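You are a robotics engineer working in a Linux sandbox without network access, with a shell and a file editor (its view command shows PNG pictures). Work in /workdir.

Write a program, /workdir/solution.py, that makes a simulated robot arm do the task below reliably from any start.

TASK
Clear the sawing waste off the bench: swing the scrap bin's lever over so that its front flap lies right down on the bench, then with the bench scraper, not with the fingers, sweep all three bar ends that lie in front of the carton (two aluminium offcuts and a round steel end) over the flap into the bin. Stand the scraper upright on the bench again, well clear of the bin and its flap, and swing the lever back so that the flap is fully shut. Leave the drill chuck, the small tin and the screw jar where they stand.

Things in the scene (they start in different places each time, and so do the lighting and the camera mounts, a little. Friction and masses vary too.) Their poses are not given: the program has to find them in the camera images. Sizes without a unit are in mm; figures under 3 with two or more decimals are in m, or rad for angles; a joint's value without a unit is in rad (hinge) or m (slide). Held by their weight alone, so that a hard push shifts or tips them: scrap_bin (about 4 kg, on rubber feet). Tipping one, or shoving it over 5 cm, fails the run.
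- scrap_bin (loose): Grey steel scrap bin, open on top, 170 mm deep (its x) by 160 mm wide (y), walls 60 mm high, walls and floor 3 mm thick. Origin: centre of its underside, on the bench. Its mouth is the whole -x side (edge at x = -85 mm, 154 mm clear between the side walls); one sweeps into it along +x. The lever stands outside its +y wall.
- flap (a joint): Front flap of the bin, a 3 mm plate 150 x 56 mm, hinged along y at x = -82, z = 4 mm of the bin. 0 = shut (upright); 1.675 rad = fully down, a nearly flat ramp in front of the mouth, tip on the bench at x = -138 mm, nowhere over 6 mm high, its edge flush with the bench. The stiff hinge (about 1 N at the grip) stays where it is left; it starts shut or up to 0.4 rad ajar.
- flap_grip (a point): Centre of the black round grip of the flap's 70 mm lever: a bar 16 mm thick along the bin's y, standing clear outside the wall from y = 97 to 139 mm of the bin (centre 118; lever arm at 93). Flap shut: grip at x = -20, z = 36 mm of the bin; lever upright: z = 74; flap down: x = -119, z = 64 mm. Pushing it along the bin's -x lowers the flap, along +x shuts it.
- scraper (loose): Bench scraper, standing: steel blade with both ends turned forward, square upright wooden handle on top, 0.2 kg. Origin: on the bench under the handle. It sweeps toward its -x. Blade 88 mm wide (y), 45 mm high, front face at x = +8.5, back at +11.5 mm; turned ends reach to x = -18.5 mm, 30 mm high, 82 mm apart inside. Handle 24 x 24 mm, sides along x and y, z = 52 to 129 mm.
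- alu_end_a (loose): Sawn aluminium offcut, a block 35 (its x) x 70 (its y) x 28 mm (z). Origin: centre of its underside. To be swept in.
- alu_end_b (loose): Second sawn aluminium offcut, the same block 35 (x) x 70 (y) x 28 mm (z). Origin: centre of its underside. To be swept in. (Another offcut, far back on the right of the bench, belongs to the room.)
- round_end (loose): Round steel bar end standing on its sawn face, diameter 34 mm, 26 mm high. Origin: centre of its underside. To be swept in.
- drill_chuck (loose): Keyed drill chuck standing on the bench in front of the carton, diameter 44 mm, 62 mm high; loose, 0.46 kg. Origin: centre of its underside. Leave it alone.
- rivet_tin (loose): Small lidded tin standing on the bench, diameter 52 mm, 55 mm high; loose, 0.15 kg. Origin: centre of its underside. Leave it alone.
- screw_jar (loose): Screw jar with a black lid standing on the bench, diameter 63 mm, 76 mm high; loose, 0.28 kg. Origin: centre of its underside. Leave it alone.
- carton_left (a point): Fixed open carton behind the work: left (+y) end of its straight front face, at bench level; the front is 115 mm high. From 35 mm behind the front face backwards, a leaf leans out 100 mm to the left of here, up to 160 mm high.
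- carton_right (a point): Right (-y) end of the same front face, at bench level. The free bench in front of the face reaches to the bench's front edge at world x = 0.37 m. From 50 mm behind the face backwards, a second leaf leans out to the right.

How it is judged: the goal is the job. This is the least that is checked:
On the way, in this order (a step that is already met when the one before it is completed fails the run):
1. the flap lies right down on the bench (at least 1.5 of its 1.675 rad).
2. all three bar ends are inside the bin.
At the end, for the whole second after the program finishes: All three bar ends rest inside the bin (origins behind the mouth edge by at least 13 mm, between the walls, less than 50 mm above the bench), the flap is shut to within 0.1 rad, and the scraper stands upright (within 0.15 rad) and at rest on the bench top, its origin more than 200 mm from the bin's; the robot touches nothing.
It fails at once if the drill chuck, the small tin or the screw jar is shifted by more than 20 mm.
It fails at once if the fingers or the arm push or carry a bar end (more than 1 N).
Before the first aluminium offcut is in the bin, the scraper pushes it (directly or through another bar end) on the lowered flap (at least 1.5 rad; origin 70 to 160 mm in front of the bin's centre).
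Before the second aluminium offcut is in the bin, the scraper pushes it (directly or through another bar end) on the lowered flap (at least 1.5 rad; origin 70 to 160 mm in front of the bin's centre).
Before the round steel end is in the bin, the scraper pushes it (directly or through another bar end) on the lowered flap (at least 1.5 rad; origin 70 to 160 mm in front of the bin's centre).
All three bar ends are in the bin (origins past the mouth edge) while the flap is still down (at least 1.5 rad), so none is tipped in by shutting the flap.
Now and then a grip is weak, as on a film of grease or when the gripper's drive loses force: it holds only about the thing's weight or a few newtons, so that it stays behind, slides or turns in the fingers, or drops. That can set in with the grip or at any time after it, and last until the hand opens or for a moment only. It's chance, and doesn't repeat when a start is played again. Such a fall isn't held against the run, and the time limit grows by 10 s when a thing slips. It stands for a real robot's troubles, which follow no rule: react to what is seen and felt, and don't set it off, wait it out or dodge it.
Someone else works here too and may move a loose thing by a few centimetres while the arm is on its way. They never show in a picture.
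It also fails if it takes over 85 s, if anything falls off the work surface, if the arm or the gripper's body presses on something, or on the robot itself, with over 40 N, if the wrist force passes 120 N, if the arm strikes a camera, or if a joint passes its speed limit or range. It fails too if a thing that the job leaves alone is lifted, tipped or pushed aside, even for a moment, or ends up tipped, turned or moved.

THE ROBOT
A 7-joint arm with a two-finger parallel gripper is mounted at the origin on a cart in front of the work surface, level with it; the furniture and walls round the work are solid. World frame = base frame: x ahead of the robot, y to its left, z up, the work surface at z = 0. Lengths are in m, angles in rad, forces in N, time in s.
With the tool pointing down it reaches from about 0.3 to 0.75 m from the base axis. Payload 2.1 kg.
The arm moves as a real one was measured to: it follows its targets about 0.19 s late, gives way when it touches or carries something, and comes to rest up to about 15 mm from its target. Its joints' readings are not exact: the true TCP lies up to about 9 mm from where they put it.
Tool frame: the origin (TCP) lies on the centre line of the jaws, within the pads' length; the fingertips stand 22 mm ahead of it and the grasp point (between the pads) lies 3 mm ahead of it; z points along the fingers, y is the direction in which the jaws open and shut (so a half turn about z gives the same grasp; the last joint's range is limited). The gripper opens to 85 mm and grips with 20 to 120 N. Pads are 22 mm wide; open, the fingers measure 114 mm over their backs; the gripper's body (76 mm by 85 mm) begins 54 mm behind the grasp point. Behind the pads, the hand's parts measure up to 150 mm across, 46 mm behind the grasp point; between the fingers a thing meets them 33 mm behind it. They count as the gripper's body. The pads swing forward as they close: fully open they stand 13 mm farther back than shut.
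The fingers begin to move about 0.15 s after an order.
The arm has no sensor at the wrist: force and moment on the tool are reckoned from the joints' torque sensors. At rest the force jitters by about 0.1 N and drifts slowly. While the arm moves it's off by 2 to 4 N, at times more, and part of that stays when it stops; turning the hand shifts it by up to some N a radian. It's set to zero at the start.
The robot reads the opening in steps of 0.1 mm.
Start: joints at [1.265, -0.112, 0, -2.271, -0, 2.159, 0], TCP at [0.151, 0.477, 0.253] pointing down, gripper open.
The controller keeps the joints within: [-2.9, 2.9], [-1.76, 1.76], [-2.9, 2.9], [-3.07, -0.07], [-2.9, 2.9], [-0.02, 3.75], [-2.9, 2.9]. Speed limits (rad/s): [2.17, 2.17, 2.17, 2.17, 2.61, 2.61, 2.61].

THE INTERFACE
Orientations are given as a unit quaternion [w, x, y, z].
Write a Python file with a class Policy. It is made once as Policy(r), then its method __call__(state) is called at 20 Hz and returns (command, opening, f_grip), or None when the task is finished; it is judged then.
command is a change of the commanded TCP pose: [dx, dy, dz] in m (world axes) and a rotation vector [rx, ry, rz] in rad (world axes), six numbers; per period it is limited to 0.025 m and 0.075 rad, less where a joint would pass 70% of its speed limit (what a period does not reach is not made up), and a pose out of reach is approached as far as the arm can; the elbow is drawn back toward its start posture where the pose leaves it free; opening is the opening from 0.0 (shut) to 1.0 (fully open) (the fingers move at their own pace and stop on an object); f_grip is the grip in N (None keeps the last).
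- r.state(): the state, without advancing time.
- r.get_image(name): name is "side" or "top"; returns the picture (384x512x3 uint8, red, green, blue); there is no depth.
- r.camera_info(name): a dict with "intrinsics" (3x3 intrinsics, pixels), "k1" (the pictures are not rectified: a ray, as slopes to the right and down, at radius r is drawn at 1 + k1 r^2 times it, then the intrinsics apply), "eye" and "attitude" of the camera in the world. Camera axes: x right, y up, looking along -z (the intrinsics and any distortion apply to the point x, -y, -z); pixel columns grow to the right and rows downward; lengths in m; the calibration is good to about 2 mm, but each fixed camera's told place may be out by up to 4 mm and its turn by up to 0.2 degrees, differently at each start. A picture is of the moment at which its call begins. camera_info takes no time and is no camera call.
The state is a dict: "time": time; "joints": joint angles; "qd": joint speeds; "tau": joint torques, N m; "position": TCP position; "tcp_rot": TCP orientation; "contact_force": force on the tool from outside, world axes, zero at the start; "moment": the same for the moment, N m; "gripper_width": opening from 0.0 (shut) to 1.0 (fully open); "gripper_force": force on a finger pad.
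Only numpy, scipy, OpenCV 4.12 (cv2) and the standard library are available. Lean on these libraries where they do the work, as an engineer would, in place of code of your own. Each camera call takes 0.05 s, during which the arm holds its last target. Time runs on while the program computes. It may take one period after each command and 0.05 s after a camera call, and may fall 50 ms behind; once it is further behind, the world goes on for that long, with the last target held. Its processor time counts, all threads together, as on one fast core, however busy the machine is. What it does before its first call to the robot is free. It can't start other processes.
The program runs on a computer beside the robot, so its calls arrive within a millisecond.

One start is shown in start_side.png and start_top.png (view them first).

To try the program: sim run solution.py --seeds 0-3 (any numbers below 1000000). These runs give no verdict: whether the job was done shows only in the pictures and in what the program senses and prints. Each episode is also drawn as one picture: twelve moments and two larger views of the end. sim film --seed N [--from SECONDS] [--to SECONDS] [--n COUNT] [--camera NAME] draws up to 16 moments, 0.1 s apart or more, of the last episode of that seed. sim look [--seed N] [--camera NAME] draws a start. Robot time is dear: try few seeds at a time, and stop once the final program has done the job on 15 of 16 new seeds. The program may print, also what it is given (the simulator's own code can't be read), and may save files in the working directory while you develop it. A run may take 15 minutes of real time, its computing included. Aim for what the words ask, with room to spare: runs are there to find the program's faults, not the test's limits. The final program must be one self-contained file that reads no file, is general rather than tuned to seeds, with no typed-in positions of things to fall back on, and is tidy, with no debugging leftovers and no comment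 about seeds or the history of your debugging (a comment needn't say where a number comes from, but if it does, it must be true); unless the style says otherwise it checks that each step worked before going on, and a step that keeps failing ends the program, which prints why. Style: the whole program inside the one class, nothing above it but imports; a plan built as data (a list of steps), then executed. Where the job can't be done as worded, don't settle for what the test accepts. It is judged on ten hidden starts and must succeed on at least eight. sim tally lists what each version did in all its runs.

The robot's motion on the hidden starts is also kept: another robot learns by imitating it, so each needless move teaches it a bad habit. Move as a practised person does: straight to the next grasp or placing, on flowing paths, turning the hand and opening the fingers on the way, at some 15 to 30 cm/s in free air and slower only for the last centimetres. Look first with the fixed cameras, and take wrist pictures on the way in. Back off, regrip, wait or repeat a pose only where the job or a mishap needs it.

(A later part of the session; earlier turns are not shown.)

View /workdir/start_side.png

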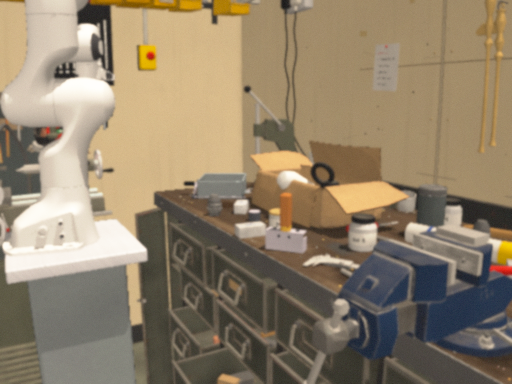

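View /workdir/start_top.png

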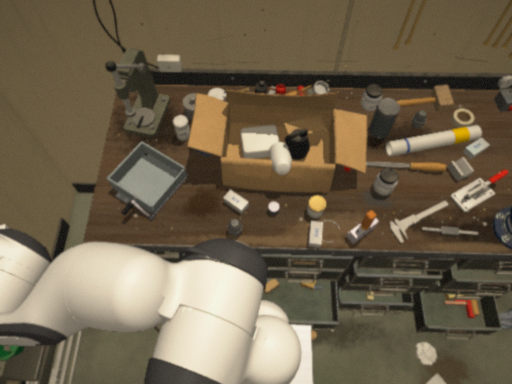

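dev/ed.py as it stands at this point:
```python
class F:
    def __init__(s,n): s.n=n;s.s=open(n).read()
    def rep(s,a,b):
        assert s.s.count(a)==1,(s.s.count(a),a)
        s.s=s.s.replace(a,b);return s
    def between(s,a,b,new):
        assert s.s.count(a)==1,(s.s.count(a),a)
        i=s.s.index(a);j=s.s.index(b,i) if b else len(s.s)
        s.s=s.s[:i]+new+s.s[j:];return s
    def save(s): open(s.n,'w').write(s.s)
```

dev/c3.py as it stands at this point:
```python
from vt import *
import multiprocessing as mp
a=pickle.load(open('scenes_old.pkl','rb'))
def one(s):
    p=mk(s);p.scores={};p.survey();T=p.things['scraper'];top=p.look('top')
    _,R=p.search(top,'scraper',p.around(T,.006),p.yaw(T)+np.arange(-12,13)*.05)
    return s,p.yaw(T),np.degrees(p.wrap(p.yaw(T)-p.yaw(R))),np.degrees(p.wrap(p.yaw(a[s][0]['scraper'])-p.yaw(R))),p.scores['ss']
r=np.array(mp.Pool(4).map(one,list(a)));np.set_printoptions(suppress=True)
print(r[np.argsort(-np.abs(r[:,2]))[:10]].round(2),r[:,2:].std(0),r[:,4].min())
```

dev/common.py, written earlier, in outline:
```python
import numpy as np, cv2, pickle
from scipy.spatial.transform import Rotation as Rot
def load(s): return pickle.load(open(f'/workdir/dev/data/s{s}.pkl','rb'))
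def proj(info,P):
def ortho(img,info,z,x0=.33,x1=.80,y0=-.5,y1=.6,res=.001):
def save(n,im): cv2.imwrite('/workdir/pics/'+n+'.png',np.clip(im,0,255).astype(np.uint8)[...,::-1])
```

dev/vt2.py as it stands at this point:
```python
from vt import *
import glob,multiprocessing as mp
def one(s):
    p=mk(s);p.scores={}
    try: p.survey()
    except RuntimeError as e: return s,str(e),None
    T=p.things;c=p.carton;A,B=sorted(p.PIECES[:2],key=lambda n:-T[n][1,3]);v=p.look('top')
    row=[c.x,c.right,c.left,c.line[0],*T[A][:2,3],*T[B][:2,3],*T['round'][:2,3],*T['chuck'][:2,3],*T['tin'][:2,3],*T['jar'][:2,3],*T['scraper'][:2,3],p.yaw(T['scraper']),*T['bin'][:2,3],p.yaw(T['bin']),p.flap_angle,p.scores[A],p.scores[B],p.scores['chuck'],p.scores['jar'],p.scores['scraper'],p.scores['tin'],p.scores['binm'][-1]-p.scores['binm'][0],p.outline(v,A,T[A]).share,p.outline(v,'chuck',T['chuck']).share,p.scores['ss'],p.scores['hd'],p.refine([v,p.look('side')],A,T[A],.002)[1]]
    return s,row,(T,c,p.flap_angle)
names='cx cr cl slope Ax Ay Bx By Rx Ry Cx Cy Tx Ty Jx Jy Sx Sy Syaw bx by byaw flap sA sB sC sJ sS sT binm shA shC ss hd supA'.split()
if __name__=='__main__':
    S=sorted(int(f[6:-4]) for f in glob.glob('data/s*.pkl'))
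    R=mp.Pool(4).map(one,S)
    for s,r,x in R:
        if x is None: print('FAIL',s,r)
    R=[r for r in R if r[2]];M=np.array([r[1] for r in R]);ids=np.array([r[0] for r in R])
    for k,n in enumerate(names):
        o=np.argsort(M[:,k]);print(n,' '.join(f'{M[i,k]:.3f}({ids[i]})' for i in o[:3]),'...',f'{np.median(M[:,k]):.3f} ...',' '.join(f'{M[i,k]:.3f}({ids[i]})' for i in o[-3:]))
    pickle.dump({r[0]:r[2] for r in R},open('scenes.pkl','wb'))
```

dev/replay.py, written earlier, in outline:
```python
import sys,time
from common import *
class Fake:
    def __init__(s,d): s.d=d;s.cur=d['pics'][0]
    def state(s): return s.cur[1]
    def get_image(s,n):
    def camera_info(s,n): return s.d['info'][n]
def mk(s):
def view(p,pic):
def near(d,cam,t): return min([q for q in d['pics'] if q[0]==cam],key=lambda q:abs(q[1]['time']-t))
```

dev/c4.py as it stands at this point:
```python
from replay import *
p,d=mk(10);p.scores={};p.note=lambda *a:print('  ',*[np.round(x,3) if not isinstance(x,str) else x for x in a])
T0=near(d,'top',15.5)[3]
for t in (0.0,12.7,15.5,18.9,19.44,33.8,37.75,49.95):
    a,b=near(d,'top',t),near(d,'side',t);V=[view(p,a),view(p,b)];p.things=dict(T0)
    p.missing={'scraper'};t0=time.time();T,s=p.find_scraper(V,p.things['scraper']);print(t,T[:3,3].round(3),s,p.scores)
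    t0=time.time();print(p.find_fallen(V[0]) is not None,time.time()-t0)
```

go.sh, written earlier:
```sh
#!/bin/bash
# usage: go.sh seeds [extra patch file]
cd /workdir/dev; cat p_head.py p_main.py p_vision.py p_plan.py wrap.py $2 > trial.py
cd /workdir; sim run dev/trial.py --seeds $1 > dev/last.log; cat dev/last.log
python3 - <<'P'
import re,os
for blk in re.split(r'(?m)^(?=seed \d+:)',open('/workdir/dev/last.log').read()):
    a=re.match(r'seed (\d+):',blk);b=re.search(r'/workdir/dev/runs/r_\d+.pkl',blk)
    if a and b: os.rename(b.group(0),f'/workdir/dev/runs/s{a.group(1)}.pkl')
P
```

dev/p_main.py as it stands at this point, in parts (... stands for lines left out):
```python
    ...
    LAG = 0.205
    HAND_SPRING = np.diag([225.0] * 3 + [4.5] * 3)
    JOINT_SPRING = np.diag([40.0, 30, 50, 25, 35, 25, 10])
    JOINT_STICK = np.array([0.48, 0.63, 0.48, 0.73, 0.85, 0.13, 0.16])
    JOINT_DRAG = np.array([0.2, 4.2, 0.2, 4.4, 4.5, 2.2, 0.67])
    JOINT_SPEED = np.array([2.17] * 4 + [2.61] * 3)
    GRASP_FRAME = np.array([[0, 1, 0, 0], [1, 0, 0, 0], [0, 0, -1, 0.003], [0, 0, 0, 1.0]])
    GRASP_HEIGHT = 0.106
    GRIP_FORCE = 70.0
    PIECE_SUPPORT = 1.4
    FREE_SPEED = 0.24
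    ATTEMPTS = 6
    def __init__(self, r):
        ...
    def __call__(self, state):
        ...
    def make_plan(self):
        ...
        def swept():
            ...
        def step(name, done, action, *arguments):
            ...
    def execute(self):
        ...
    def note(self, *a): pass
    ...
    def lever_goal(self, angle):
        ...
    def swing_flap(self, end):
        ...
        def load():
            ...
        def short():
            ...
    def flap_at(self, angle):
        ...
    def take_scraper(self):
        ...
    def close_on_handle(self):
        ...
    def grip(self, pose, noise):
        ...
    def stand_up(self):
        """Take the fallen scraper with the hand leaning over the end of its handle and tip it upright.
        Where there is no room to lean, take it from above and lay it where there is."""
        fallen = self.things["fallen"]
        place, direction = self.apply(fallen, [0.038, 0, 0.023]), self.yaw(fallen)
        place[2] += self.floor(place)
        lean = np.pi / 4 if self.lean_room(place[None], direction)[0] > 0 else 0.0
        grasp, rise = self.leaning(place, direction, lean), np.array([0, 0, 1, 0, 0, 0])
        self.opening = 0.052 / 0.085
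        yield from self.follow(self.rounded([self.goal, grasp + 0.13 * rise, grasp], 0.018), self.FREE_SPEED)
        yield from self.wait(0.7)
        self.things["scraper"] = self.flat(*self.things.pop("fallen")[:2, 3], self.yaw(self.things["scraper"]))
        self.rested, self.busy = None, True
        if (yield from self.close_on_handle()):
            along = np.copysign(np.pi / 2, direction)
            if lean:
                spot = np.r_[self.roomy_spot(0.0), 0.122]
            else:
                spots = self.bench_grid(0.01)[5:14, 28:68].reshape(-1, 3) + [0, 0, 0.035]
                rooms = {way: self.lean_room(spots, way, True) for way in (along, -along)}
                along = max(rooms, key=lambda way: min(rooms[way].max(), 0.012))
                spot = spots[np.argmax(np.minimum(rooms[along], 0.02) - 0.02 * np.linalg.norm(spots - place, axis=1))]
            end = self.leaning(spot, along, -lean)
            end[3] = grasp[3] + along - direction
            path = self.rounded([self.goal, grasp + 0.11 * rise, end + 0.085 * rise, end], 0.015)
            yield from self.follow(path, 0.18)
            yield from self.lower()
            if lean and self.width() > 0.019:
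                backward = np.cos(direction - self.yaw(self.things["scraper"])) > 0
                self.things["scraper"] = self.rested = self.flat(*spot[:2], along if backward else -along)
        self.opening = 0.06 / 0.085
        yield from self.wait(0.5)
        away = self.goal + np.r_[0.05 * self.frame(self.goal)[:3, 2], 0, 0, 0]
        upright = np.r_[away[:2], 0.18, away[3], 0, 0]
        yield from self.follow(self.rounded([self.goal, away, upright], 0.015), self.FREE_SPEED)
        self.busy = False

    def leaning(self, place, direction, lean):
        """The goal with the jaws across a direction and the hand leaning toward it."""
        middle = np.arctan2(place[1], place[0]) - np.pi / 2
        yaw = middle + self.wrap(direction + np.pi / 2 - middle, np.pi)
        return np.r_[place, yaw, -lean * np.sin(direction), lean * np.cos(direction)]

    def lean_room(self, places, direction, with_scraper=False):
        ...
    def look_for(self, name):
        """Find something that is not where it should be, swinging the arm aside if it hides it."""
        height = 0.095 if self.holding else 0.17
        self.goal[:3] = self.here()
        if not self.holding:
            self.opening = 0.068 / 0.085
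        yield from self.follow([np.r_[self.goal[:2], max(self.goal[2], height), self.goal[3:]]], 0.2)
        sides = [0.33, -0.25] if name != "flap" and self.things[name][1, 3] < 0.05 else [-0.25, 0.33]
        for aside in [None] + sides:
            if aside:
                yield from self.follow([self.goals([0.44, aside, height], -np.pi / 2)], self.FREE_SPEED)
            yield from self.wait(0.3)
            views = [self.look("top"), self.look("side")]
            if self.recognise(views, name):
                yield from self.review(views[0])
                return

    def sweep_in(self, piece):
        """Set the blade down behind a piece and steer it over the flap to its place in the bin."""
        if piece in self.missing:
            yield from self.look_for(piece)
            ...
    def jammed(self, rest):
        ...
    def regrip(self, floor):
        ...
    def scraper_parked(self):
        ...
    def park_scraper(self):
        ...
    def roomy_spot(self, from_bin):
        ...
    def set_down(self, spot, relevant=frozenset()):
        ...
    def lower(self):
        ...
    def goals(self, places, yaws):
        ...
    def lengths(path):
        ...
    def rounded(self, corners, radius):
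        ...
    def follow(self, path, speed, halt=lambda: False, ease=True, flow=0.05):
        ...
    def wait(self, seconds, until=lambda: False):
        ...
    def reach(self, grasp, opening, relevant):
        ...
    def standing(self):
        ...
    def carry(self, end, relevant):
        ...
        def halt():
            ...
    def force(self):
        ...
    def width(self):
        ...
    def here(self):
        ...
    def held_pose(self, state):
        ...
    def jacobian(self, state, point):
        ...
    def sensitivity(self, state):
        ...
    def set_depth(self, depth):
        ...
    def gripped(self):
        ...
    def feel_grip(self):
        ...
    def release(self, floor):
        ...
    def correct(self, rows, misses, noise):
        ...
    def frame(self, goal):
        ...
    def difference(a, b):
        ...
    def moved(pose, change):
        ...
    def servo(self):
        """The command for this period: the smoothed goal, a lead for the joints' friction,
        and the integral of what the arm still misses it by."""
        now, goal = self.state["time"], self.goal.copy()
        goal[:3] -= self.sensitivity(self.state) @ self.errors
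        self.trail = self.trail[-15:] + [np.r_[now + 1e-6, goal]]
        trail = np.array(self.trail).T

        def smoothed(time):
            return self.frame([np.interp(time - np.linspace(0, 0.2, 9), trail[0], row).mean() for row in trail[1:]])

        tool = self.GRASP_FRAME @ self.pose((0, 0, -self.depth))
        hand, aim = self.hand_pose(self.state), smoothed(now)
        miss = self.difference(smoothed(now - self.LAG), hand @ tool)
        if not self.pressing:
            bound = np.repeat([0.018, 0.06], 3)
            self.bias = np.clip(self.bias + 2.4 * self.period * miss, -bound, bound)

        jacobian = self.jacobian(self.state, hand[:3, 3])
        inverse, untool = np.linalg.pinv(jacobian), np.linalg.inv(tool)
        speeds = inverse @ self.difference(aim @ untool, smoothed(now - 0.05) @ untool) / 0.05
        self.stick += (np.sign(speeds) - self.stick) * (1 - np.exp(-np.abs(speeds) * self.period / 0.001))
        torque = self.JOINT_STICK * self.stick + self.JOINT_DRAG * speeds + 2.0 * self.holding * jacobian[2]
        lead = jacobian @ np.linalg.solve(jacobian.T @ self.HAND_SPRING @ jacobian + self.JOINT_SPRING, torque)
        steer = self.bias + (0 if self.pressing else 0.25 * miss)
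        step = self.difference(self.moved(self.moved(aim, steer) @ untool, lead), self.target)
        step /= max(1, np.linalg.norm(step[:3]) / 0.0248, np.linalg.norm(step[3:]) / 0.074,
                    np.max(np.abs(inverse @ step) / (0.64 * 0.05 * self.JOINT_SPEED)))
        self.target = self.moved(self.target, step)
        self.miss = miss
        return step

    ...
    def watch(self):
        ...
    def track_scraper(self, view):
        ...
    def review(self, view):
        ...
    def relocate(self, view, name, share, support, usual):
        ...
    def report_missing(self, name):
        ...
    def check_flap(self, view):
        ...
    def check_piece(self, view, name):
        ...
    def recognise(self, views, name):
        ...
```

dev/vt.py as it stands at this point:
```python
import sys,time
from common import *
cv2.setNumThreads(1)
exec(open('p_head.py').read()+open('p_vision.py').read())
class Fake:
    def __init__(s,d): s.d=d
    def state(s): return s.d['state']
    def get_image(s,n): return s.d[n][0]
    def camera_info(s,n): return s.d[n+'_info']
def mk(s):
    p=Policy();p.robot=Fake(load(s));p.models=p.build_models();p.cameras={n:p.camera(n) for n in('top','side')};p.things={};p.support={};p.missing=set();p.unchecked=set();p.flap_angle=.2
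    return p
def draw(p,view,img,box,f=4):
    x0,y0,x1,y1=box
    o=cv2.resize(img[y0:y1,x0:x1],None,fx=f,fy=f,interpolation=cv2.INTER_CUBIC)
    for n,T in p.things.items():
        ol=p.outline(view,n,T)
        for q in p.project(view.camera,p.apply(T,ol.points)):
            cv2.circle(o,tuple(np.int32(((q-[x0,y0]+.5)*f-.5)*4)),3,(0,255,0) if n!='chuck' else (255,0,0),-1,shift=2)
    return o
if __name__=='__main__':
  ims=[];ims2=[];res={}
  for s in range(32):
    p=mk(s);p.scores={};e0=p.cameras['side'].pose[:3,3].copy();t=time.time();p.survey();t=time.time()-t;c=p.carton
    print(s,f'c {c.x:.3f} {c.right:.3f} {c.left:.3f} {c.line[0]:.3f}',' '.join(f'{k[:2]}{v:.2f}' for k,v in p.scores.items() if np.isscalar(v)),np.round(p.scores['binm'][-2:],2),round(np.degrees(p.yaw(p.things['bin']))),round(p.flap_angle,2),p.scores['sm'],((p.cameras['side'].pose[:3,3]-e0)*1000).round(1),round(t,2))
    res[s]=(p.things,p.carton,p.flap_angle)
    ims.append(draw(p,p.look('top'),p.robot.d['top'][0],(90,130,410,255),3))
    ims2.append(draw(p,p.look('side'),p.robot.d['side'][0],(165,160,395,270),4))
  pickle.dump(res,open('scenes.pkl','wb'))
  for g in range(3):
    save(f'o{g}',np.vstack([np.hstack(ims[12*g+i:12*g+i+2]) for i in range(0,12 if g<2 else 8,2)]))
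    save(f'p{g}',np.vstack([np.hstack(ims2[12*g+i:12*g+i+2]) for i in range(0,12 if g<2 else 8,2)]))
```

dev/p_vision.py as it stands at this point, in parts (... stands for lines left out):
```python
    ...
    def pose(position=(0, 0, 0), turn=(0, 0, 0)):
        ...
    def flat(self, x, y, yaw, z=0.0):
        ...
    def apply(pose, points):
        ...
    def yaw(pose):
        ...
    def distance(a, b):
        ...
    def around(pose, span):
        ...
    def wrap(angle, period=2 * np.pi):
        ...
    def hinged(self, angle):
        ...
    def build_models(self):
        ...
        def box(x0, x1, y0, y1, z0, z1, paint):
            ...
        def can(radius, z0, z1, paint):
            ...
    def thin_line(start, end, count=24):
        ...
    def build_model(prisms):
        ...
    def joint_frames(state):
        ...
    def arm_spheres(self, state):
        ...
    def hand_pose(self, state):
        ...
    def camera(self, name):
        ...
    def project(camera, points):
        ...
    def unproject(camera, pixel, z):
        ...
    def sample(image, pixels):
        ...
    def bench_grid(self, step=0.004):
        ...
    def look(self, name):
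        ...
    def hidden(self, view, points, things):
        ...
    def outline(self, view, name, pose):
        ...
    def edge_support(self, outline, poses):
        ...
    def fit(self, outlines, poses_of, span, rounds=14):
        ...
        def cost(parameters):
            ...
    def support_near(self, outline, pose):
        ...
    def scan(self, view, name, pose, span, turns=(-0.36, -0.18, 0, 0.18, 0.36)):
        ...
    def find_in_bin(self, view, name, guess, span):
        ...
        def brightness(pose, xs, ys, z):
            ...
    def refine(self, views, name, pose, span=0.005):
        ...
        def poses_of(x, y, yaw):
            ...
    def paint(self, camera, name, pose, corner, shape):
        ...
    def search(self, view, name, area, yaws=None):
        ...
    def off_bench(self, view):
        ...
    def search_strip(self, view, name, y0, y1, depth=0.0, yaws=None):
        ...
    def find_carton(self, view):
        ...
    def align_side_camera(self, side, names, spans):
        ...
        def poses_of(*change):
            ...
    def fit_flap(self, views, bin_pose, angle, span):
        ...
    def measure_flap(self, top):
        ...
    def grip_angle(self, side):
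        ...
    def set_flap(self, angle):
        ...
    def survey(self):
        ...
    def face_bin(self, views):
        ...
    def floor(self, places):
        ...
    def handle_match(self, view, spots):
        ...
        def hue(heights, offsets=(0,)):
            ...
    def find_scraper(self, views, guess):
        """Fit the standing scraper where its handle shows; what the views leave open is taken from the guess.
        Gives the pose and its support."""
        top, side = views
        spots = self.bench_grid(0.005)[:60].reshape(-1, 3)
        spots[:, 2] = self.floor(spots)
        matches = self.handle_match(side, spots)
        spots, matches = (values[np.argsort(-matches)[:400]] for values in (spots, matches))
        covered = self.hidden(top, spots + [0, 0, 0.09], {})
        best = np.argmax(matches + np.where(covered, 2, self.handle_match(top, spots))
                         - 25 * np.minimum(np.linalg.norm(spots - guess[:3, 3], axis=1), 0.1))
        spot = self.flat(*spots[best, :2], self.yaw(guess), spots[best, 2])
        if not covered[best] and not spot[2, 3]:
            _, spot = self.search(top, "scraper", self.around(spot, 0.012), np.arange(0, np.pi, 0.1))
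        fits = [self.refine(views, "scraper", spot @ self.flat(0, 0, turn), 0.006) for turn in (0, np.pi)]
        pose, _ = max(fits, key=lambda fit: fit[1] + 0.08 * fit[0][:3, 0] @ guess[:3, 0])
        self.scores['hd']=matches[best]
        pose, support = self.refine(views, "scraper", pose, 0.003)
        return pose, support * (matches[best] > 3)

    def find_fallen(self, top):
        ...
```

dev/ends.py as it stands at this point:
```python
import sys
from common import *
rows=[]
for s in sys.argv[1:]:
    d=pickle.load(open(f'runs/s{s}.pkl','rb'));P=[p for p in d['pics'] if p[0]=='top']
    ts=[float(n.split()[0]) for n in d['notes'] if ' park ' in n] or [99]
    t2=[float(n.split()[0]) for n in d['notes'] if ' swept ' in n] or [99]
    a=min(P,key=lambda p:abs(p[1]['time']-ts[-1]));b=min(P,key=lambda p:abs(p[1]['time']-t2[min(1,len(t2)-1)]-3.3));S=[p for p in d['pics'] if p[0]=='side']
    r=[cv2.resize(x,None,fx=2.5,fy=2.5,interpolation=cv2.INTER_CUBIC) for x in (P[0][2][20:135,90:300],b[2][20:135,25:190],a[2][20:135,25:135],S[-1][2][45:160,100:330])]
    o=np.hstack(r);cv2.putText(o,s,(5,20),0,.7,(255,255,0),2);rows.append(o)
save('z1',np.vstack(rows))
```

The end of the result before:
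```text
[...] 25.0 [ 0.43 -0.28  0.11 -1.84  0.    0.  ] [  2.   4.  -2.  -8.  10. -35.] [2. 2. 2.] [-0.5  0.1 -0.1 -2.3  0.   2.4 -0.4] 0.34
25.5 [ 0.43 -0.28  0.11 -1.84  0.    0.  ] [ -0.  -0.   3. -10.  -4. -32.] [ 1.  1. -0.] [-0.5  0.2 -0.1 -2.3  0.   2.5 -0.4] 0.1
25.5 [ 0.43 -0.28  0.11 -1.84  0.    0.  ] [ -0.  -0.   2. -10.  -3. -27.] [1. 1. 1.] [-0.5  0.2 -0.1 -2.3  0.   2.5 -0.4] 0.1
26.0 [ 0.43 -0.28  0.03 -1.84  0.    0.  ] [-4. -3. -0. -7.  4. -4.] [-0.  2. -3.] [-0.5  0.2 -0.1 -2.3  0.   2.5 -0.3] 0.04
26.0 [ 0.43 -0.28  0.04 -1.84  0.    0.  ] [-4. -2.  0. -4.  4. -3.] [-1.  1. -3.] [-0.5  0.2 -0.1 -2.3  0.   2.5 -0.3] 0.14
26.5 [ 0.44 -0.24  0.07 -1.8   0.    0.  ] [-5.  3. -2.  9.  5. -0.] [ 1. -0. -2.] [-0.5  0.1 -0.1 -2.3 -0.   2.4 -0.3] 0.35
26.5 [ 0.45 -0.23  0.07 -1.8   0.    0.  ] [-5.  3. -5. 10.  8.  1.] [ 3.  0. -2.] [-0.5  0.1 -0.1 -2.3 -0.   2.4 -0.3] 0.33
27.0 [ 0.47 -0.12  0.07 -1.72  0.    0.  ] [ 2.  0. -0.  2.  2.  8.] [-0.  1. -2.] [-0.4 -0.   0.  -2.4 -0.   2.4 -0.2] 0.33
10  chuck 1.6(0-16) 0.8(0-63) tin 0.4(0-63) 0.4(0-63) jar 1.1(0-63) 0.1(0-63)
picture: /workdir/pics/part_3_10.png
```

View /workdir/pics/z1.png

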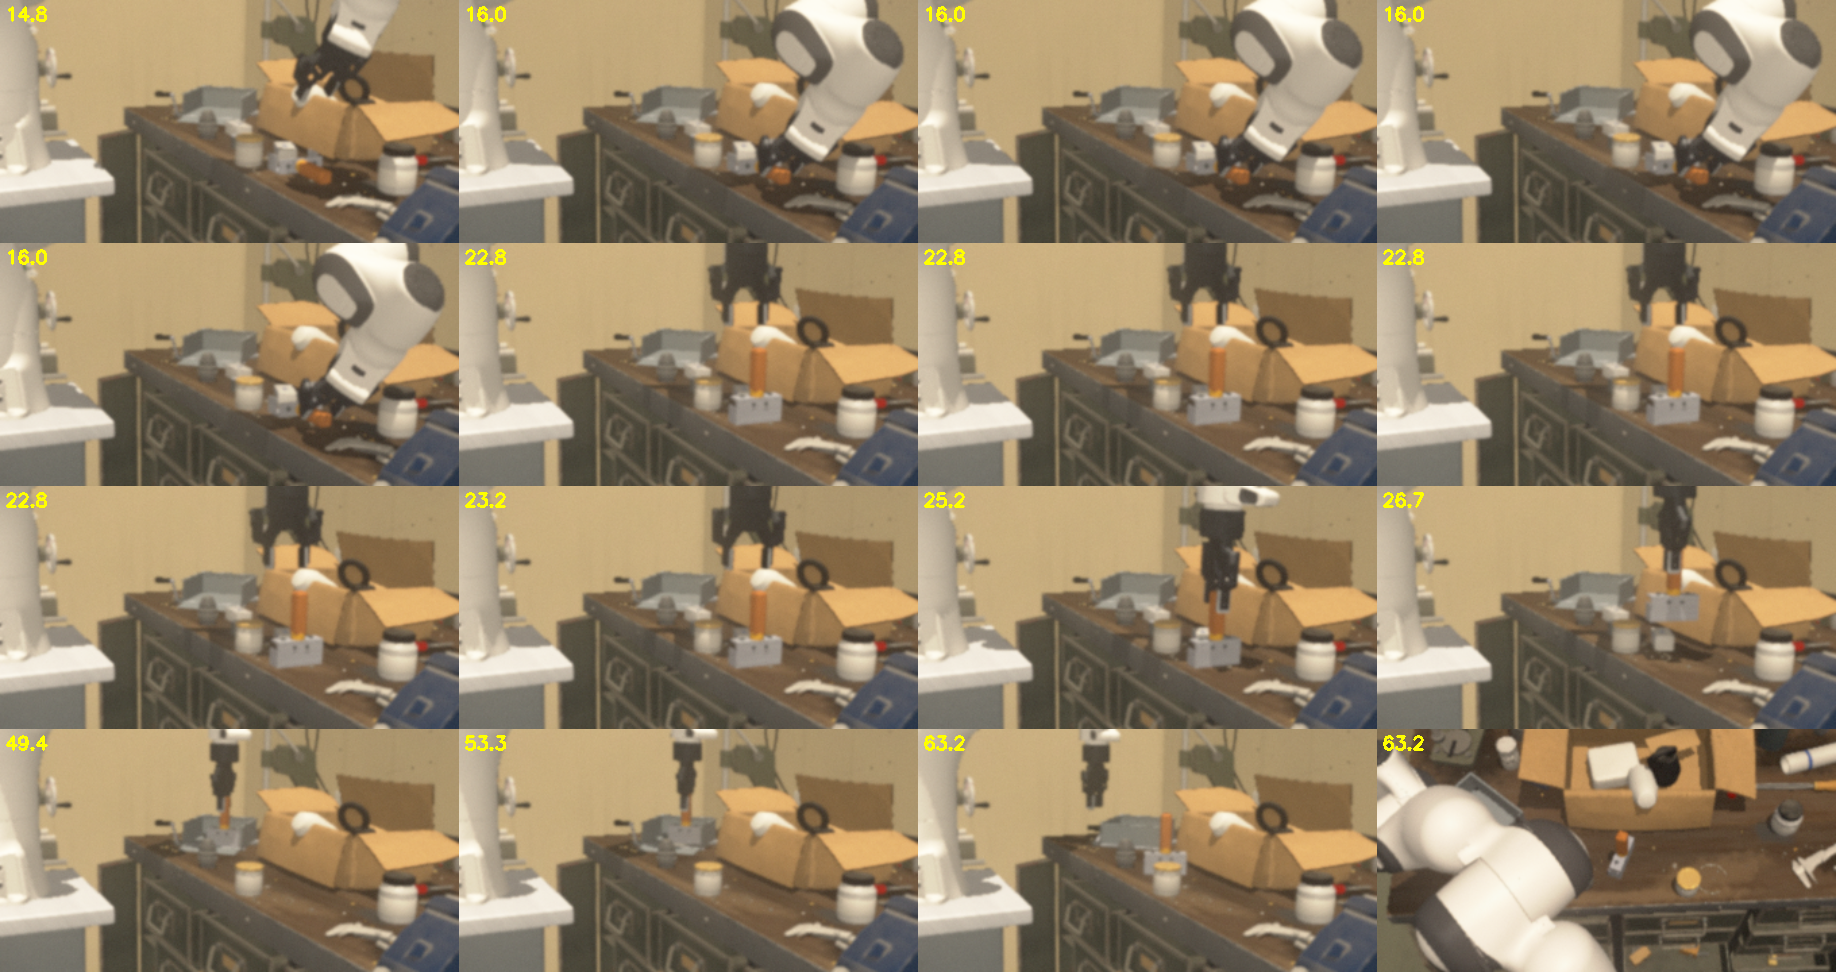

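```bash
cd /workdir/dev && python3 - <<'E'
from ed import F
F('p_main.py').rep("yield from self.follow(path, 0.18)","yield from self.follow(path, 0.15)").rep("upright], 0.015), self.FREE_SPEED)","upright], 0.015), 0.17)").rep("np.repeat([0.018, 0.06], 3)","np.repeat([0.018, 0.15], 3)").save()
F('p_vision.py').rep('''        covered = self.hidden(top, spots + [0, 0, 0.09], {})
''','''        covered = self.hidden(top, spots + [0, 0, 0.12], {}) | self.hidden(top, spots + [-0.03, 0, 0.03], {})
''').rep("- 25 * np.minimum(np.linalg.norm(spots - guess[:3, 3], axis=1), 0.1))","- 50 * np.minimum(np.linalg.norm(spots - guess[:3, 3], axis=1), 0.05))").save()
E
OMP_NUM_THREADS=1 python3 c3.py | tail -3
cat > f1.py <<'E'
FAULTS=[(lambda s:s.nsweep>=2 and not s.busy and s.here()[1]<.2 and s.here()[2]>.03,.35)]
E
cat f1.py fault.py > f.py; ./go.sh 15,21 f.py | grep -v -E "pkl|drawn"
```

```text
 [ 31.    -1.17  -5.73  -5.75   2.3 ]
 [226.    -2.28   5.73  12.24   2.52]
 [244.    -1.72   5.73  -4.35   1.9 ]] [3.03328769 5.54142615 0.23799832] 1.6606488227844238
seed 15: ran (74.12 s, 2.47 s of it while the program computed)
  peaks (forces smoothed over 0.04 s; joint_speed as a share of its limit): {'wrist_N': 11.25, 'joint_speed': 0.7}
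  printed:
    0.75 lower the flap
    2.85 reloc top chuck 1.393 None 1.499 True [1.099 0.118] -0.0
    6.00 lever 6.841 [ 1.641  1.082 -0.032]
    6.55 take the scraper
    8.45 flap top 1.69
    10.90 closed 0.023 68.41 [ 0.076 -1.457 -2.341]
    10.90 sweep in block_1
    10.90 plan 3.4 0.035 [96. -2.]
    17.70 swept 60 False [-2.952 -1.62  -0.442] [ 0.8   -0.921 -1.033]
    17.90 sweep in round
    17.90 plan 0.7 0.017 [ 57. -31.]
    19.45 FAULT on [0.515 0.198 0.077]
    19.85 FAULT off
    20.15 lost [0.468 0.047 0.079]
    20.15 take the scraper
    20.55 find 1.152 [ 0.497 -0.516  0.   ] -2.331 1.0
    20.84 piece block_1 2.694 [ 37.552 -14.916] [-1.785 -0.291] -0.058
    24.89 closed 0.01 0.0 [ 0.357  0.98  -1.731]
    24.89 take the scraper
    25.99 find 0.656 [ 0.511 -0.501  0.   ] -2.317 0.196
    25.99 fallen 0.57 2.888 [0.404 0.101 0.   ] -2.401 -2.186
    31.38 closed 0.023 69.289 [ 2.624  1.749 -0.661]
    38.73 lowered [-1.874  3.432  0.291] [0.477 0.122 0.048]
    40.43 take the scraper
    40.83 find 0.654 [ 0.553 -0.452  0.   ] -2.247 0.545
    40.83 fallen 0.28 1.043 [0.441 0.073 0.   ] -2.811 1.094
    40.83 fallen 0.154 0.557 [0.459 0.378 0.   ] 2.022 0.098
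    45.61 find 0.0 [ 0.473 -0.212  0.   ] -2.325 0.0
    45.61 fallen 0.338 1.157 [0.504 0.137 0.   ] 0.979 -0.183
    45.61 fallen 0.223 1.009 [0.476 0.203 0.   ] -2.311 -0.067
    49.14 find 0.812 [ 0.503 -0.507  0.   ] -2.13 1.0
    49.14 fallen 0.187 1.313 [ 0.479 -0.433  0.   ] 0.378 0.183
    49.14 fallen 0.102 1.762 [0.63  0.345 0.   ] -2.604 1.705
    49.14 take the scraper
    49.83 find 0.851 [ 0.502 -0.505  0.   ] -2.131 1.0
    49.83 fallen 0.219 0.708 [0.524 0.159 0.   ] 0.371 0.271
    49.83 fallen 0.159 3.221 [0.634 0.366 0.   ] 2.407 1.477
    53.40 find 0.0 [ 0.478 -0.205  0.   ] -2.408 0.0
    53.40 fallen 0.358 1.314 [0.504 0.138 0.   ] 0.975 -0.225
    53.40 fallen 0.222 1.233 [0.565 0.205 0.   ] -0.812 -0.052
    56.98 find 1.118 [ 0.497 -0.515  0.   ] -2.331 1.0
    63.01 closed 0.01 0.0 [-15.528   0.316  16.365]
    63.01 take the scraper
    64.06 find 0.725 [ 0.504 -0.509  0.   ] -2.414 0.0
    64.06 fallen 0.322 1.255 [0.519 0.101 0.   ] 0.388 -0.122
    64.06 fallen 0.226 1.021 [0.477 0.203 0.   ] -2.313 -0.125
    68.71 find 0.838 [ 0.502 -0.506  0.   ] -2.13 1.0
    68.71 fallen 0.189 1.348 [ 0.477 -0.427  0.   ] 0.485 0.77
    68.71 fallen 0.093 0.776 [0.545 0.182 0.   ] 0.884 1.221
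    72.27 find 1.12 [ 0.496 -0.515  0.   ] -2.329 1.0
    72.27 reloc top scraper 1.417 2.659 1.867 True [-31.627  30.737] -0.249
    Giving up: could not take the scraper
seed 21: ran (59.98 s, 3.23 s of it while the program computed)
  peaks (forces smoothed over 0.04 s; joint_speed as a share of its limit): {'wrist_N': 8.29, 'joint_speed': 0.35}
  printed:
    0.74 lower the flap
    5.99 lever 7.035 [-5.554 -0.844 -4.854]
    6.54 take the scraper
    8.44 flap top 1.72
    11.19 closed 0.023 68.361 [-0.049 -0.594 -1.608]
    11.19 sweep in block_1
    11.19 plan 1.2 0.035 [94. -2.]
    18.44 swept 60 False [-1.622 -2.439 -0.187] [-1.268 -5.231 -1.196]
    18.59 sweep in round
    18.59 plan 0.3 0.017 [ 63. -23.]
    20.19 FAULT on [0.515 0.191 0.077]
    20.59 FAULT off
    20.89 lost [0.475 0.037 0.079]
    20.89 take the scraper
    21.24 find 0.0 [ 0.55  -0.205  0.   ] -1.919 0.686
    21.24 fallen 0.245 0.572 [ 0.487 -0.365  0.   ] 3.071 -0.147
    21.24 fallen 0.104 0.375 [0.45  0.378 0.   ] 1.613 0.004
    23.70 find 0.0 [ 0.533 -0.199  0.   ] -2.079 0.584
    23.70 fallen 0.239 0.545 [ 0.489 -0.365  0.   ] 3.07 -0.172
    23.70 fallen 0.157 1.899 [0.63  0.345 0.   ] 2.416 1.522
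    27.31 find 0.0 [ 0.522 -0.198  0.   ] 0.944 0.0
    27.31 fallen 0.236 0.323 [ 0.566 -0.422  0.   ] -1.365 -0.51
    27.31 fallen 0.221 1.018 [0.487 0.198 0.   ] -2.313 0.061
    27.31 take the scraper
    27.96 find 0.0 [ 0.54  -0.169  0.   ] -2.164 0.0
    27.96 fallen 0.239 0.346 [ 0.562 -0.424  0.   ] -1.402 -0.53
    27.96 fallen 0.219 1.064 [0.488 0.197 0.   ] -2.312 0.058
    31.44 find 0.0 [ 0.532 -0.199  0.   ] -2.131 0.584
    31.44 fallen 0.251 0.561 [ 0.493 -0.365  0.   ] 3.07 -0.222
    31.44 fallen 0.15 2.418 [0.654 0.372 0.   ] 2.33 1.603
    34.98 find 0.0 [ 0.538 -0.173  0.   ] -2.205 0.0
    34.98 fallen 0.241 0.318 [ 0.573 -0.41   0.   ] -1.353 -0.273
    34.98 fallen 0.214 1.024 [0.488 0.197 0.   ] -2.312 -0.006
    34.98 take the scraper
    35.57 find 0.0 [ 0.539 -0.171  0.   ] -2.19 0.0
    35.57 fallen 0.242 0.325 [ 0.561 -0.42   0.   ] -1.307 -0.535
    35.57 fallen 0.224 1.016 [0.488 0.197 0.   ] -2.313 -0.049
    39.14 find 0.0 [ 0.533 -0.198  0.   ] -2.057 0.579
    39.14 fallen 0.237 0.557 [ 0.49  -0.362  0.   ] -3.123 -0.156
    39.14 fallen 0.149 2.366 [0.649 0.366 0.   ] 2.402 1.493
    42.77 find 0.0 [ 0.521 -0.195  0.   ] -2.175 0.0
    42.77 fallen 0.242 0.353 [ 0.564 -0.421  0.   ] -1.352 -0.531
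    42.77 fallen 0.217 1.009 [0.488 0.198 0.   ] -2.313 -0.051
    42.77 take the scraper
    43.43 find 0.0 [ 0.521 -0.193  0.   ] -2.037 0.0
    43.43 fallen 0.233 0.328 [ 0.561 -0.421  0.   ] -1.389 -0.53
    43.43 fallen 0.219 1.026 [0.489 0.196 0.   ] -2.306 -0.084
    46.94 find 0.0 [ 0.53  -0.197  0.   ] -2.141 0.55
    46.94 fallen 0.248 0.566 [ 0.49  -0.361  0.   ] 3.121 -0.082
    46.94 fallen 0.149 2.724 [0.654 0.372 0.   ] 2.329 1.564
    50.51 find 0.0 [ 0.53  -0.184  0.   ] -2.178 0.0
    50.51 fallen 0.243 0.335 [ 0.563 -0.412  0.   ] -1.323 -0.525
    50.51 fallen 0.214 1.011 [0.488 0.197 0.   ] -2.311 -0.062
    50.51 take the scraper
    51.10 find 0.0 [ 0.539 -0.169  0.   ] -2.199 0.0
    51.10 fallen 0.233 0.312 [ 0.567 -0.419  0.   ] -1.354 -0.48
    51.10 fallen 0.217 1.01 [0.489 0.196 0.   ] -2.304 -0.004
    54.62 find 0.0 [ 0.537 -0.201  0.   ] -1.961 0.629
    54.62 fallen 0.244 0.549 [ 0.487 -0.364  0.   ] 3.089 -0.107
    54.62 fallen 0.153 2.691 [0.654 0.372 0.   ] 2.329 1.588
    58.24 find 0.0 [ 0.522 -0.196  0.   ] 1.013 0.0
    58.24 fallen 0.238 0.331 [ 0.563 -0.413  0.   ] -1.359 -0.518
    58.24 fallen 0.215 1.038 [0.488 0.197 0.   ] -2.313 0.008
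    Giving up: could not take the scraper
2 run
```

```bash
cd /workdir/dev && python3 - <<'E'
import pickle
from common import *
ims=[]
for s,L in ((15,'s20.5 t26 s26 s30.5 s40.8 t49.1 s49.1 t72.2'),(21,'s20.5 s21.2 t27.3 s27.3')):
  d=pickle.load(open(f'runs/s{s}.pkl','rb'))
  for a in L.split():
    cam='top' if a[0]=='t' else 'side';t=float(a[1:])
    q=min([q for q in d['pics'] if q[0]==cam],key=lambda q:abs(q[1]['time']-t));o=cv2.resize(q[2][:,:380],None,fx=1.65,fy=1.65);cv2.putText(o,'%d %.1f'%(s,q[1]['time']),(5,20),0,.6,(255,255,0),2);ims.append(o)
save('z1',np.vstack([np.hstack(ims[i:i+3]) for i in range(0,12,3)]))
d=pickle.load(open(f'runs/s15.pkl','rb'))
for l in d['log'][::10]:
    if 26<l['state']['time']<41: print(round(l['state']['time'],1),l['goal'].round(2),(l['miss']*1000).round(0),np.round(l['state']['contact_force']),np.round(l['state']['joints'],1),round(l['state']['gripper_width']*85,1))
E
```

View /workdir/pics/z1.png

```text
26.8 [ 0.48 -0.42  0.17 -2.08  0.    0.  ] [ 1.  2.  1. -1.  4.  8.] [ 1. -4.  3.] [-0.7  0.5 -0.1 -1.6  0.   2.1 -0.1] 52.0
27.4 [ 0.45 -0.29  0.16 -1.76  0.    0.  ] [ 1. -4. -0. -2.  1.  2.] [ 1. -3.  1.] [-0.7  0.2  0.  -2.   0.   2.3 -0.3] 52.0
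28.0 [ 0.42 -0.16  0.16 -1.43  0.    0.  ] [ 1. -0. -1.  1. -2.  6.] [-1. -3.  3.] [-0.6  0.   0.1 -2.4 -0.   2.4 -0.4] 52.0
28.6 [ 0.4  -0.03  0.16 -1.1   0.    0.  ] [ 1. -0. -0. -3. -1.  9.] [-0. -2.  3.] [-0.4 -0.2  0.2 -2.6  0.   2.4 -0.6] 52.0
29.2 [ 0.38  0.07  0.14 -0.84  0.    0.  ] [ 0.  0.  0. -0. -2.  5.] [-1. -2.  3.] [-0.2 -0.3  0.3 -2.7  0.1  2.4 -0.6] 52.0
29.8 [ 0.38  0.08  0.04 -0.83  0.    0.  ] [ -1.  -1.  -2.  10.  11. -29.] [ 1. -1.  2.] [-0.1 -0.1  0.3 -2.8  0.1  2.7 -0.6] 52.0
30.4 [ 0.38  0.08  0.02 -0.83  0.    0.  ] [ -3.   1.   1.  -8. -13.   0.] [-0. -1.  3.] [-0.1  0.1  0.2 -2.7 -0.1  2.9 -0.5] 52.0
31.0 [ 0.38  0.08  0.02 -0.83  0.    0.  ] [-3. -2.  0. -1. -5.  2.] [-1. -1.  2.] [-0.   0.1  0.2 -2.7 -0.1  2.9 -0.5] 52.0
31.5 [ 0.38  0.08  0.04 -0.83  0.    0.  ] [-3. -2.  1.  0.  3. -1.] [-0.  1.  4.] [ 0.   0.1  0.2 -2.7 -0.1  2.9 -0.5] 22.5
32.0 [ 0.38  0.08  0.11 -0.83  0.    0.  ] [ 2.  4.  2.  2. -3. 16.] [-0. -1. -2.] [ 0.  -0.   0.2 -2.8  0.   2.8 -0.5] 22.5
32.5 [ 0.39  0.08  0.13 -0.5   0.    0.  ] [ -0.   1.  -3.   5.  13. -15.] [ 0.  1. -0.] [ 0.1 -0.2  0.1 -2.7  0.   2.5 -0.7] 22.5
33.0 [ 0.4   0.08  0.13 -0.06  0.    0.  ] [ 1. -2.  3. -6. -1. -0.] [-1.  2. -0.] [ 0.1 -0.2  0.1 -2.7  0.   2.5 -1.1] 22.5
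33.5 [0.41 0.09 0.13 0.37 0.   0.  ] [-0. -0.  0. -2. -0.  1.] [-3.  1.  2.] [ 0.2 -0.1  0.  -2.7  0.   2.5 -1.5] 22.5
34.0 [0.42 0.09 0.13 0.81 0.   0.  ] [ 0. -0.  0. -1. -0.  0.] [-3. -1. -0.] [ 0.2 -0.1  0.  -2.6  0.   2.5 -1.9] 22.5
34.5 [0.44 0.09 0.13 1.24 0.   0.  ] [ 0. -0.  0. -1. -0.  0.] [-4.  0. -0.] [ 0.2 -0.1 -0.  -2.6 -0.   2.5 -2.3] 22.5
35.0 [0.45 0.1  0.12 1.68 0.   0.  ] [ 0.  0.  0. -0. -0.  1.] [-4. -0.  1.] [ 0.2 -0.  -0.  -2.5 -0.   2.5 -2.8] 22.5
35.5 [0.46 0.1  0.12 2.11 0.   0.  ] [  5.   3.  -3.  15.  13. 283.] [-4. -0. -0.] [ 0.8 -0.  -0.6 -2.5 -0.   2.5 -2.9] 22.5
36.0 [0.47 0.1  0.12 2.54 0.   0.  ] [  1.   9. -22.  38.  65. 525.] [-5. -1. -1.] [ 1.6 -0.1 -1.4 -2.5 -0.3  2.5 -2.9] 22.5
36.5 [0.49 0.11 0.12 2.98 0.   0.  ] [  7.  25. -14. 105.  38. 551.] [-5. -2. -1.] [ 1.9 -0.6 -1.6 -2.4 -0.9  2.1 -2.9] 22.5
37.0 [0.49 0.11 0.07 3.14 0.   0.  ] [  2.  44. -42. 205. 134. 727.] [-5. -3.  0.] [ 1.9 -1.2 -1.5 -2.3 -1.4  1.6 -2.9] 22.5
37.5 [0.49 0.11 0.03 3.14 0.   0.  ] [ 17. -10. -22. -25. -65. 759.] [-1. -4. 10.] [ 1.9 -1.7 -1.6 -2.3 -1.6  1.5 -2.9] 22.5
38.0 [0.49 0.11 0.02 3.14 0.   0.  ] [ 12.  -8. -42. -71. -34. 911.] [-1. -5. 13.] [ 1.9 -1.6 -1.6 -2.3 -1.6  1.6 -2.7] 22.5
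38.5 [0.49 0.11 0.01 3.14 0.   0.  ] [ 13. -10. -42. -78. -42. 926.] [-1. -2. 12.] [ 1.9 -1.6 -1.6 -2.3 -1.6  1.7 -2.7] 22.5
39.0 [0.49 0.11 0.05 3.14 0.   0.  ] [ 18.  -9. -22. -51. -47. 846.] [-1. -3.  0.] [ 1.9 -1.5 -1.7 -2.3 -1.6  1.7 -2.8] 35.8
39.5 [0.49 0.11 0.08 3.14 0.   0.  ] [ 19.  -4. -23. -23.   3. 776.] [-3. -2.  2.] [ 1.9 -1.5 -1.6 -2.3 -1.6  1.6 -2.8] 60.0
40.0 [0.49 0.11 0.16 3.14 0.   0.  ] [ 20.   3. -17.  -7.  -3. 789.] [-3. -2.  1.] [ 1.9 -1.5 -1.4 -2.3 -1.4  1.5 -2.8] 60.0
40.5 [0.47 0.11 0.19 3.14 0.   0.  ] [ 16.  -2. -19.   1.  18. 780.] [-3. -4.  0.] [ 1.9 -1.5 -1.3 -2.3 -1.3  1.5 -2.8] 60.0
```

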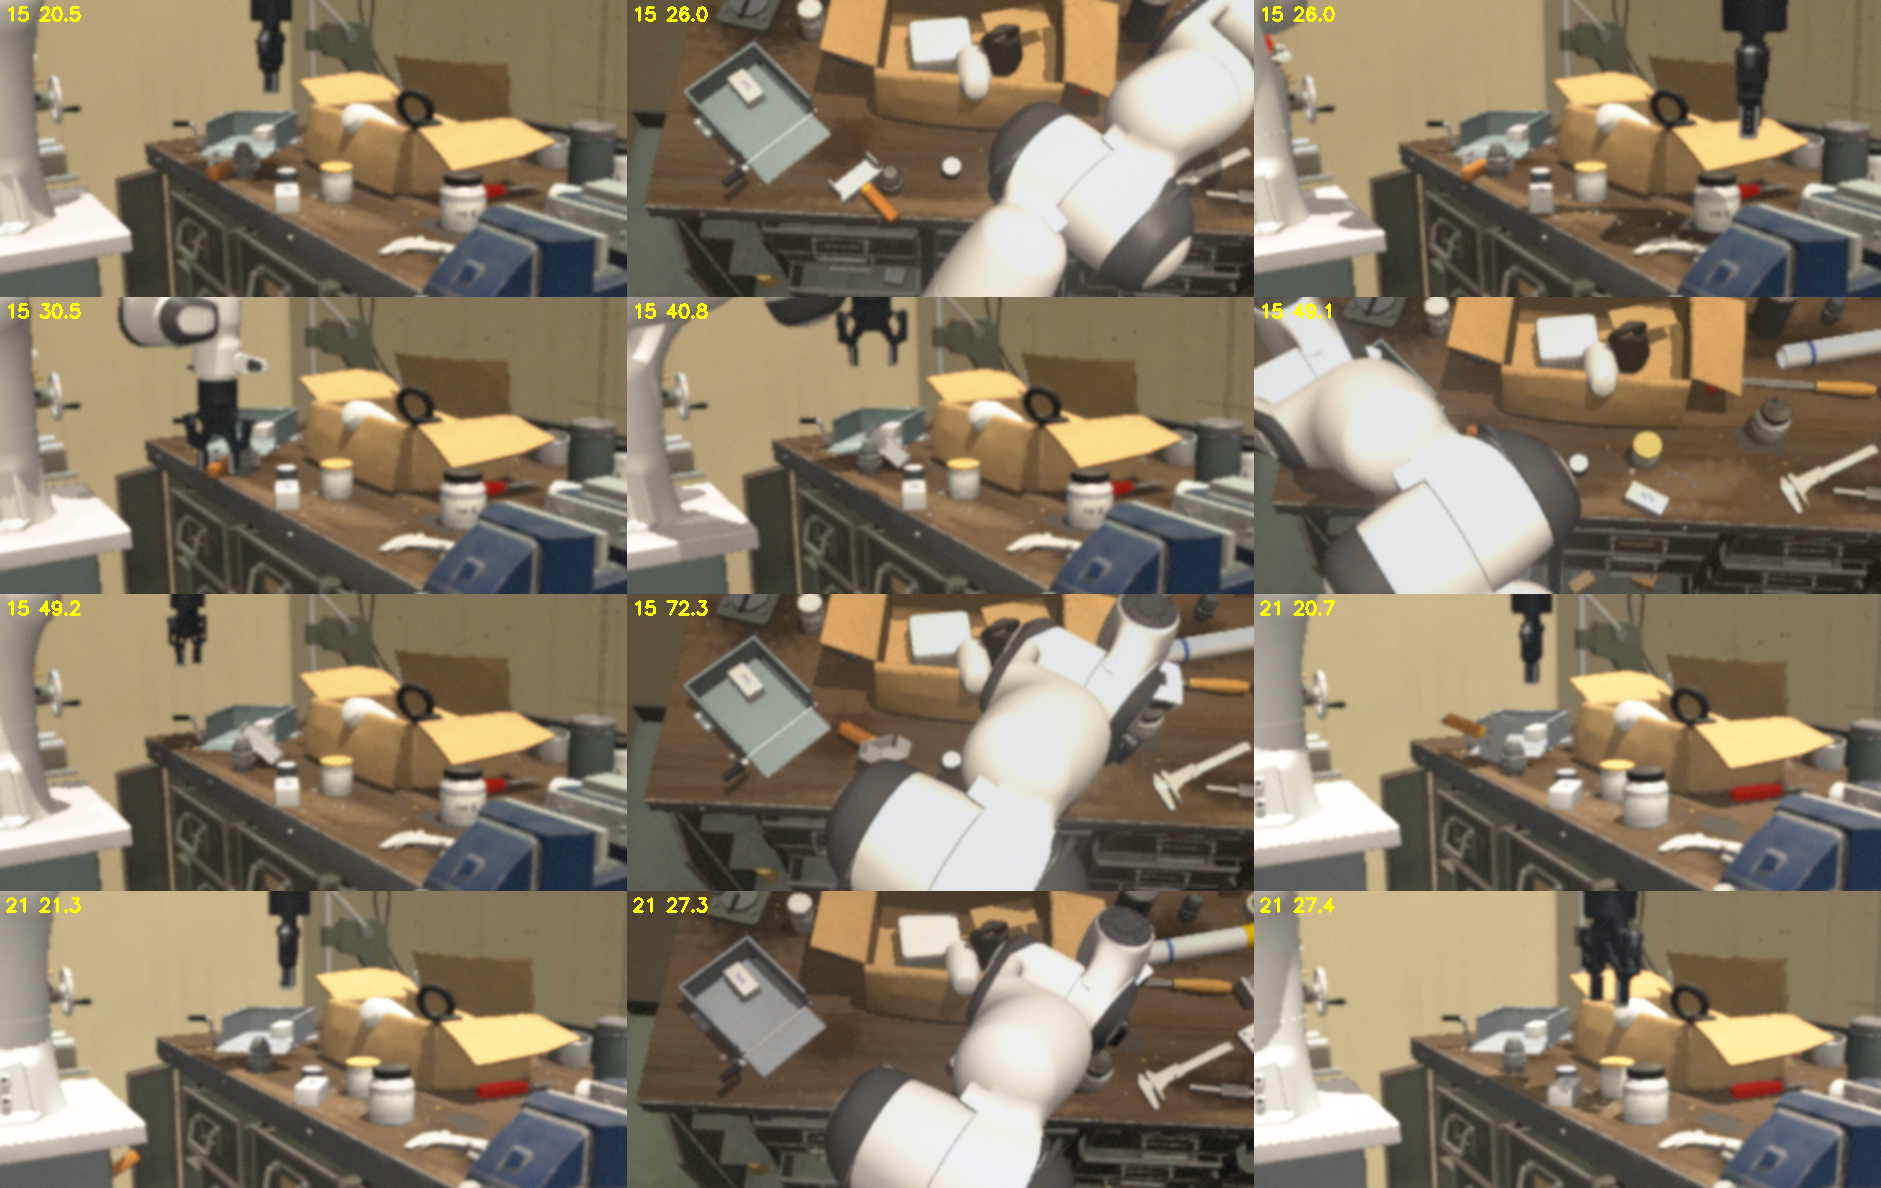

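```bash
cd /workdir/dev && python3 - <<'E'
from ed import F
F('p_main.py').between('''            along = np.copysign(np.pi / 2, direction)''','''            path = self.rounded([self.goal, grasp + 0.11''','''            if lean:
                spot, turn = np.r_[self.roomy_spot(0.0), 0.122], np.copysign(np.pi / 2, direction) - direction
            else:
                spot, turn = self.lying_spot(grasp, direction)
            end = self.leaning(spot, direction + turn, -lean)
            end[3] = grasp[3] + turn
''').rep('''self.flat(*spot[:2], along if backward else -along)''','''self.flat(*spot[:2], direction + turn + np.pi * (not backward))''').rep('''    def leaning(self''','''    def lying_spot(self, grasp, direction):
        """A place for the lying scraper, and a turn within the wrist's range, that leave the hand room to lean."""
        spots = self.bench_grid(0.01)[5:14, 28:68].reshape(-1, 3) + [0, 0, 0.035]
        turns = np.linspace(-np.pi / 2, np.pi / 2, 13)
        wound = np.abs(grasp[3] + turns[:, None] - np.arctan2(spots[:, 1], spots[:, 0]) + np.pi / 2) > 2.3
        merits = (np.minimum([self.lean_room(spots, direction + turn, True) for turn in turns], 0.015) - wound
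                  - 0.02 * np.linalg.norm(spots - grasp[:3], axis=1) - 0.002 * np.abs(turns[:, None]))
        turn, spot = np.unravel_index(np.argmax(merits), merits.shape)
        self.note("lying spot", spots[spot], turns[turn], merits.max())
        return spots[spot], turns[turn]

    def leaning(self''').rep('''                yield from self.review(views[0])
                return
''','''                yield from self.review(views[0])
                return
        self.missing.discard(name)
        if name not in self.PIECES or not self.in_bin(name):  # a piece seen nowhere else lies out of sight in the bin
            raise RuntimeError(f"the {name} is nowhere to be seen")
        self.delivered.add(name)
''').save()
F('p_vision.py').rep('''        best = np.argmax(matches + np.where(covered, 2, self.handle_match(top, spots))
                         - 50''','''        overhead = np.where(covered, 2, self.handle_match(top, spots))
        best = np.argmax(matches + overhead - 50''').rep("(matches[best] > 3)","(matches[best] > 3 and overhead[best] > 1)").rep("self.scores['hd']=matches[best]","self.scores['hd']=overhead[best]").save()
E
OMP_NUM_THREADS=1 python3 vt2.py | grep -E "FAIL|^ss|^hd"
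cat > c4.py <<'E'
from replay import *
for s,L in ((15,(20.5,26,49.1,57,72.2)),(10,(23.1,51.2))):
  p,d=mk(s);p.scores={}
  for t in L:
    a,b=near(d,'top',t),near(d,'side',t);V=[view(p,a),view(p,b)]
    p.missing={'scraper'};T,su=p.find_scraper(V,p.things['scraper']);print(s,t,T[:3,3].round(3),su,p.scores,p.things['scraper'][:2,3].round(3))
E
python3 c4.py
```

```text
ss 1.661(215) 1.665(235) 1.701(239) ... 2.110 ... 2.691(211) 2.707(255) 2.817(232)
hd 3.708(236) 3.817(214) 4.254(100) ... 6.242 ... 7.659(9) 7.977(226) 7.979(19)
15 20.5 [ 0.498 -0.516  0.   ] 0.0 {'hd': np.float32(0.27511987)} [0.468 0.047]
15 26 [ 0.511 -0.501  0.   ] 0.628040075302124 {'hd': np.float32(2.0)} [ 0.497 -0.516]
15 49.1 [ 0.503 -0.507  0.   ] 0.0 {'hd': np.float32(0.41053057)} [0.404 0.101]
15 57 [ 0.497 -0.515  0.   ] 0.0 {'hd': np.float32(0.3539396)} [0.404 0.101]
15 72.2 [ 0.496 -0.515  0.   ] 0.0 {'hd': np.float32(0.16206926)} [ 0.497 -0.515]
10 23.1 [ 0.435 -0.282  0.   ] 1.701035976409912 {'hd': np.float32(5.0173254)} [ 0.44 -0.26]
10 51.2 [0.559 0.255 0.003] 1.6525723789278315 {'hd': np.float32(2.0)} [0.566 0.253]
```

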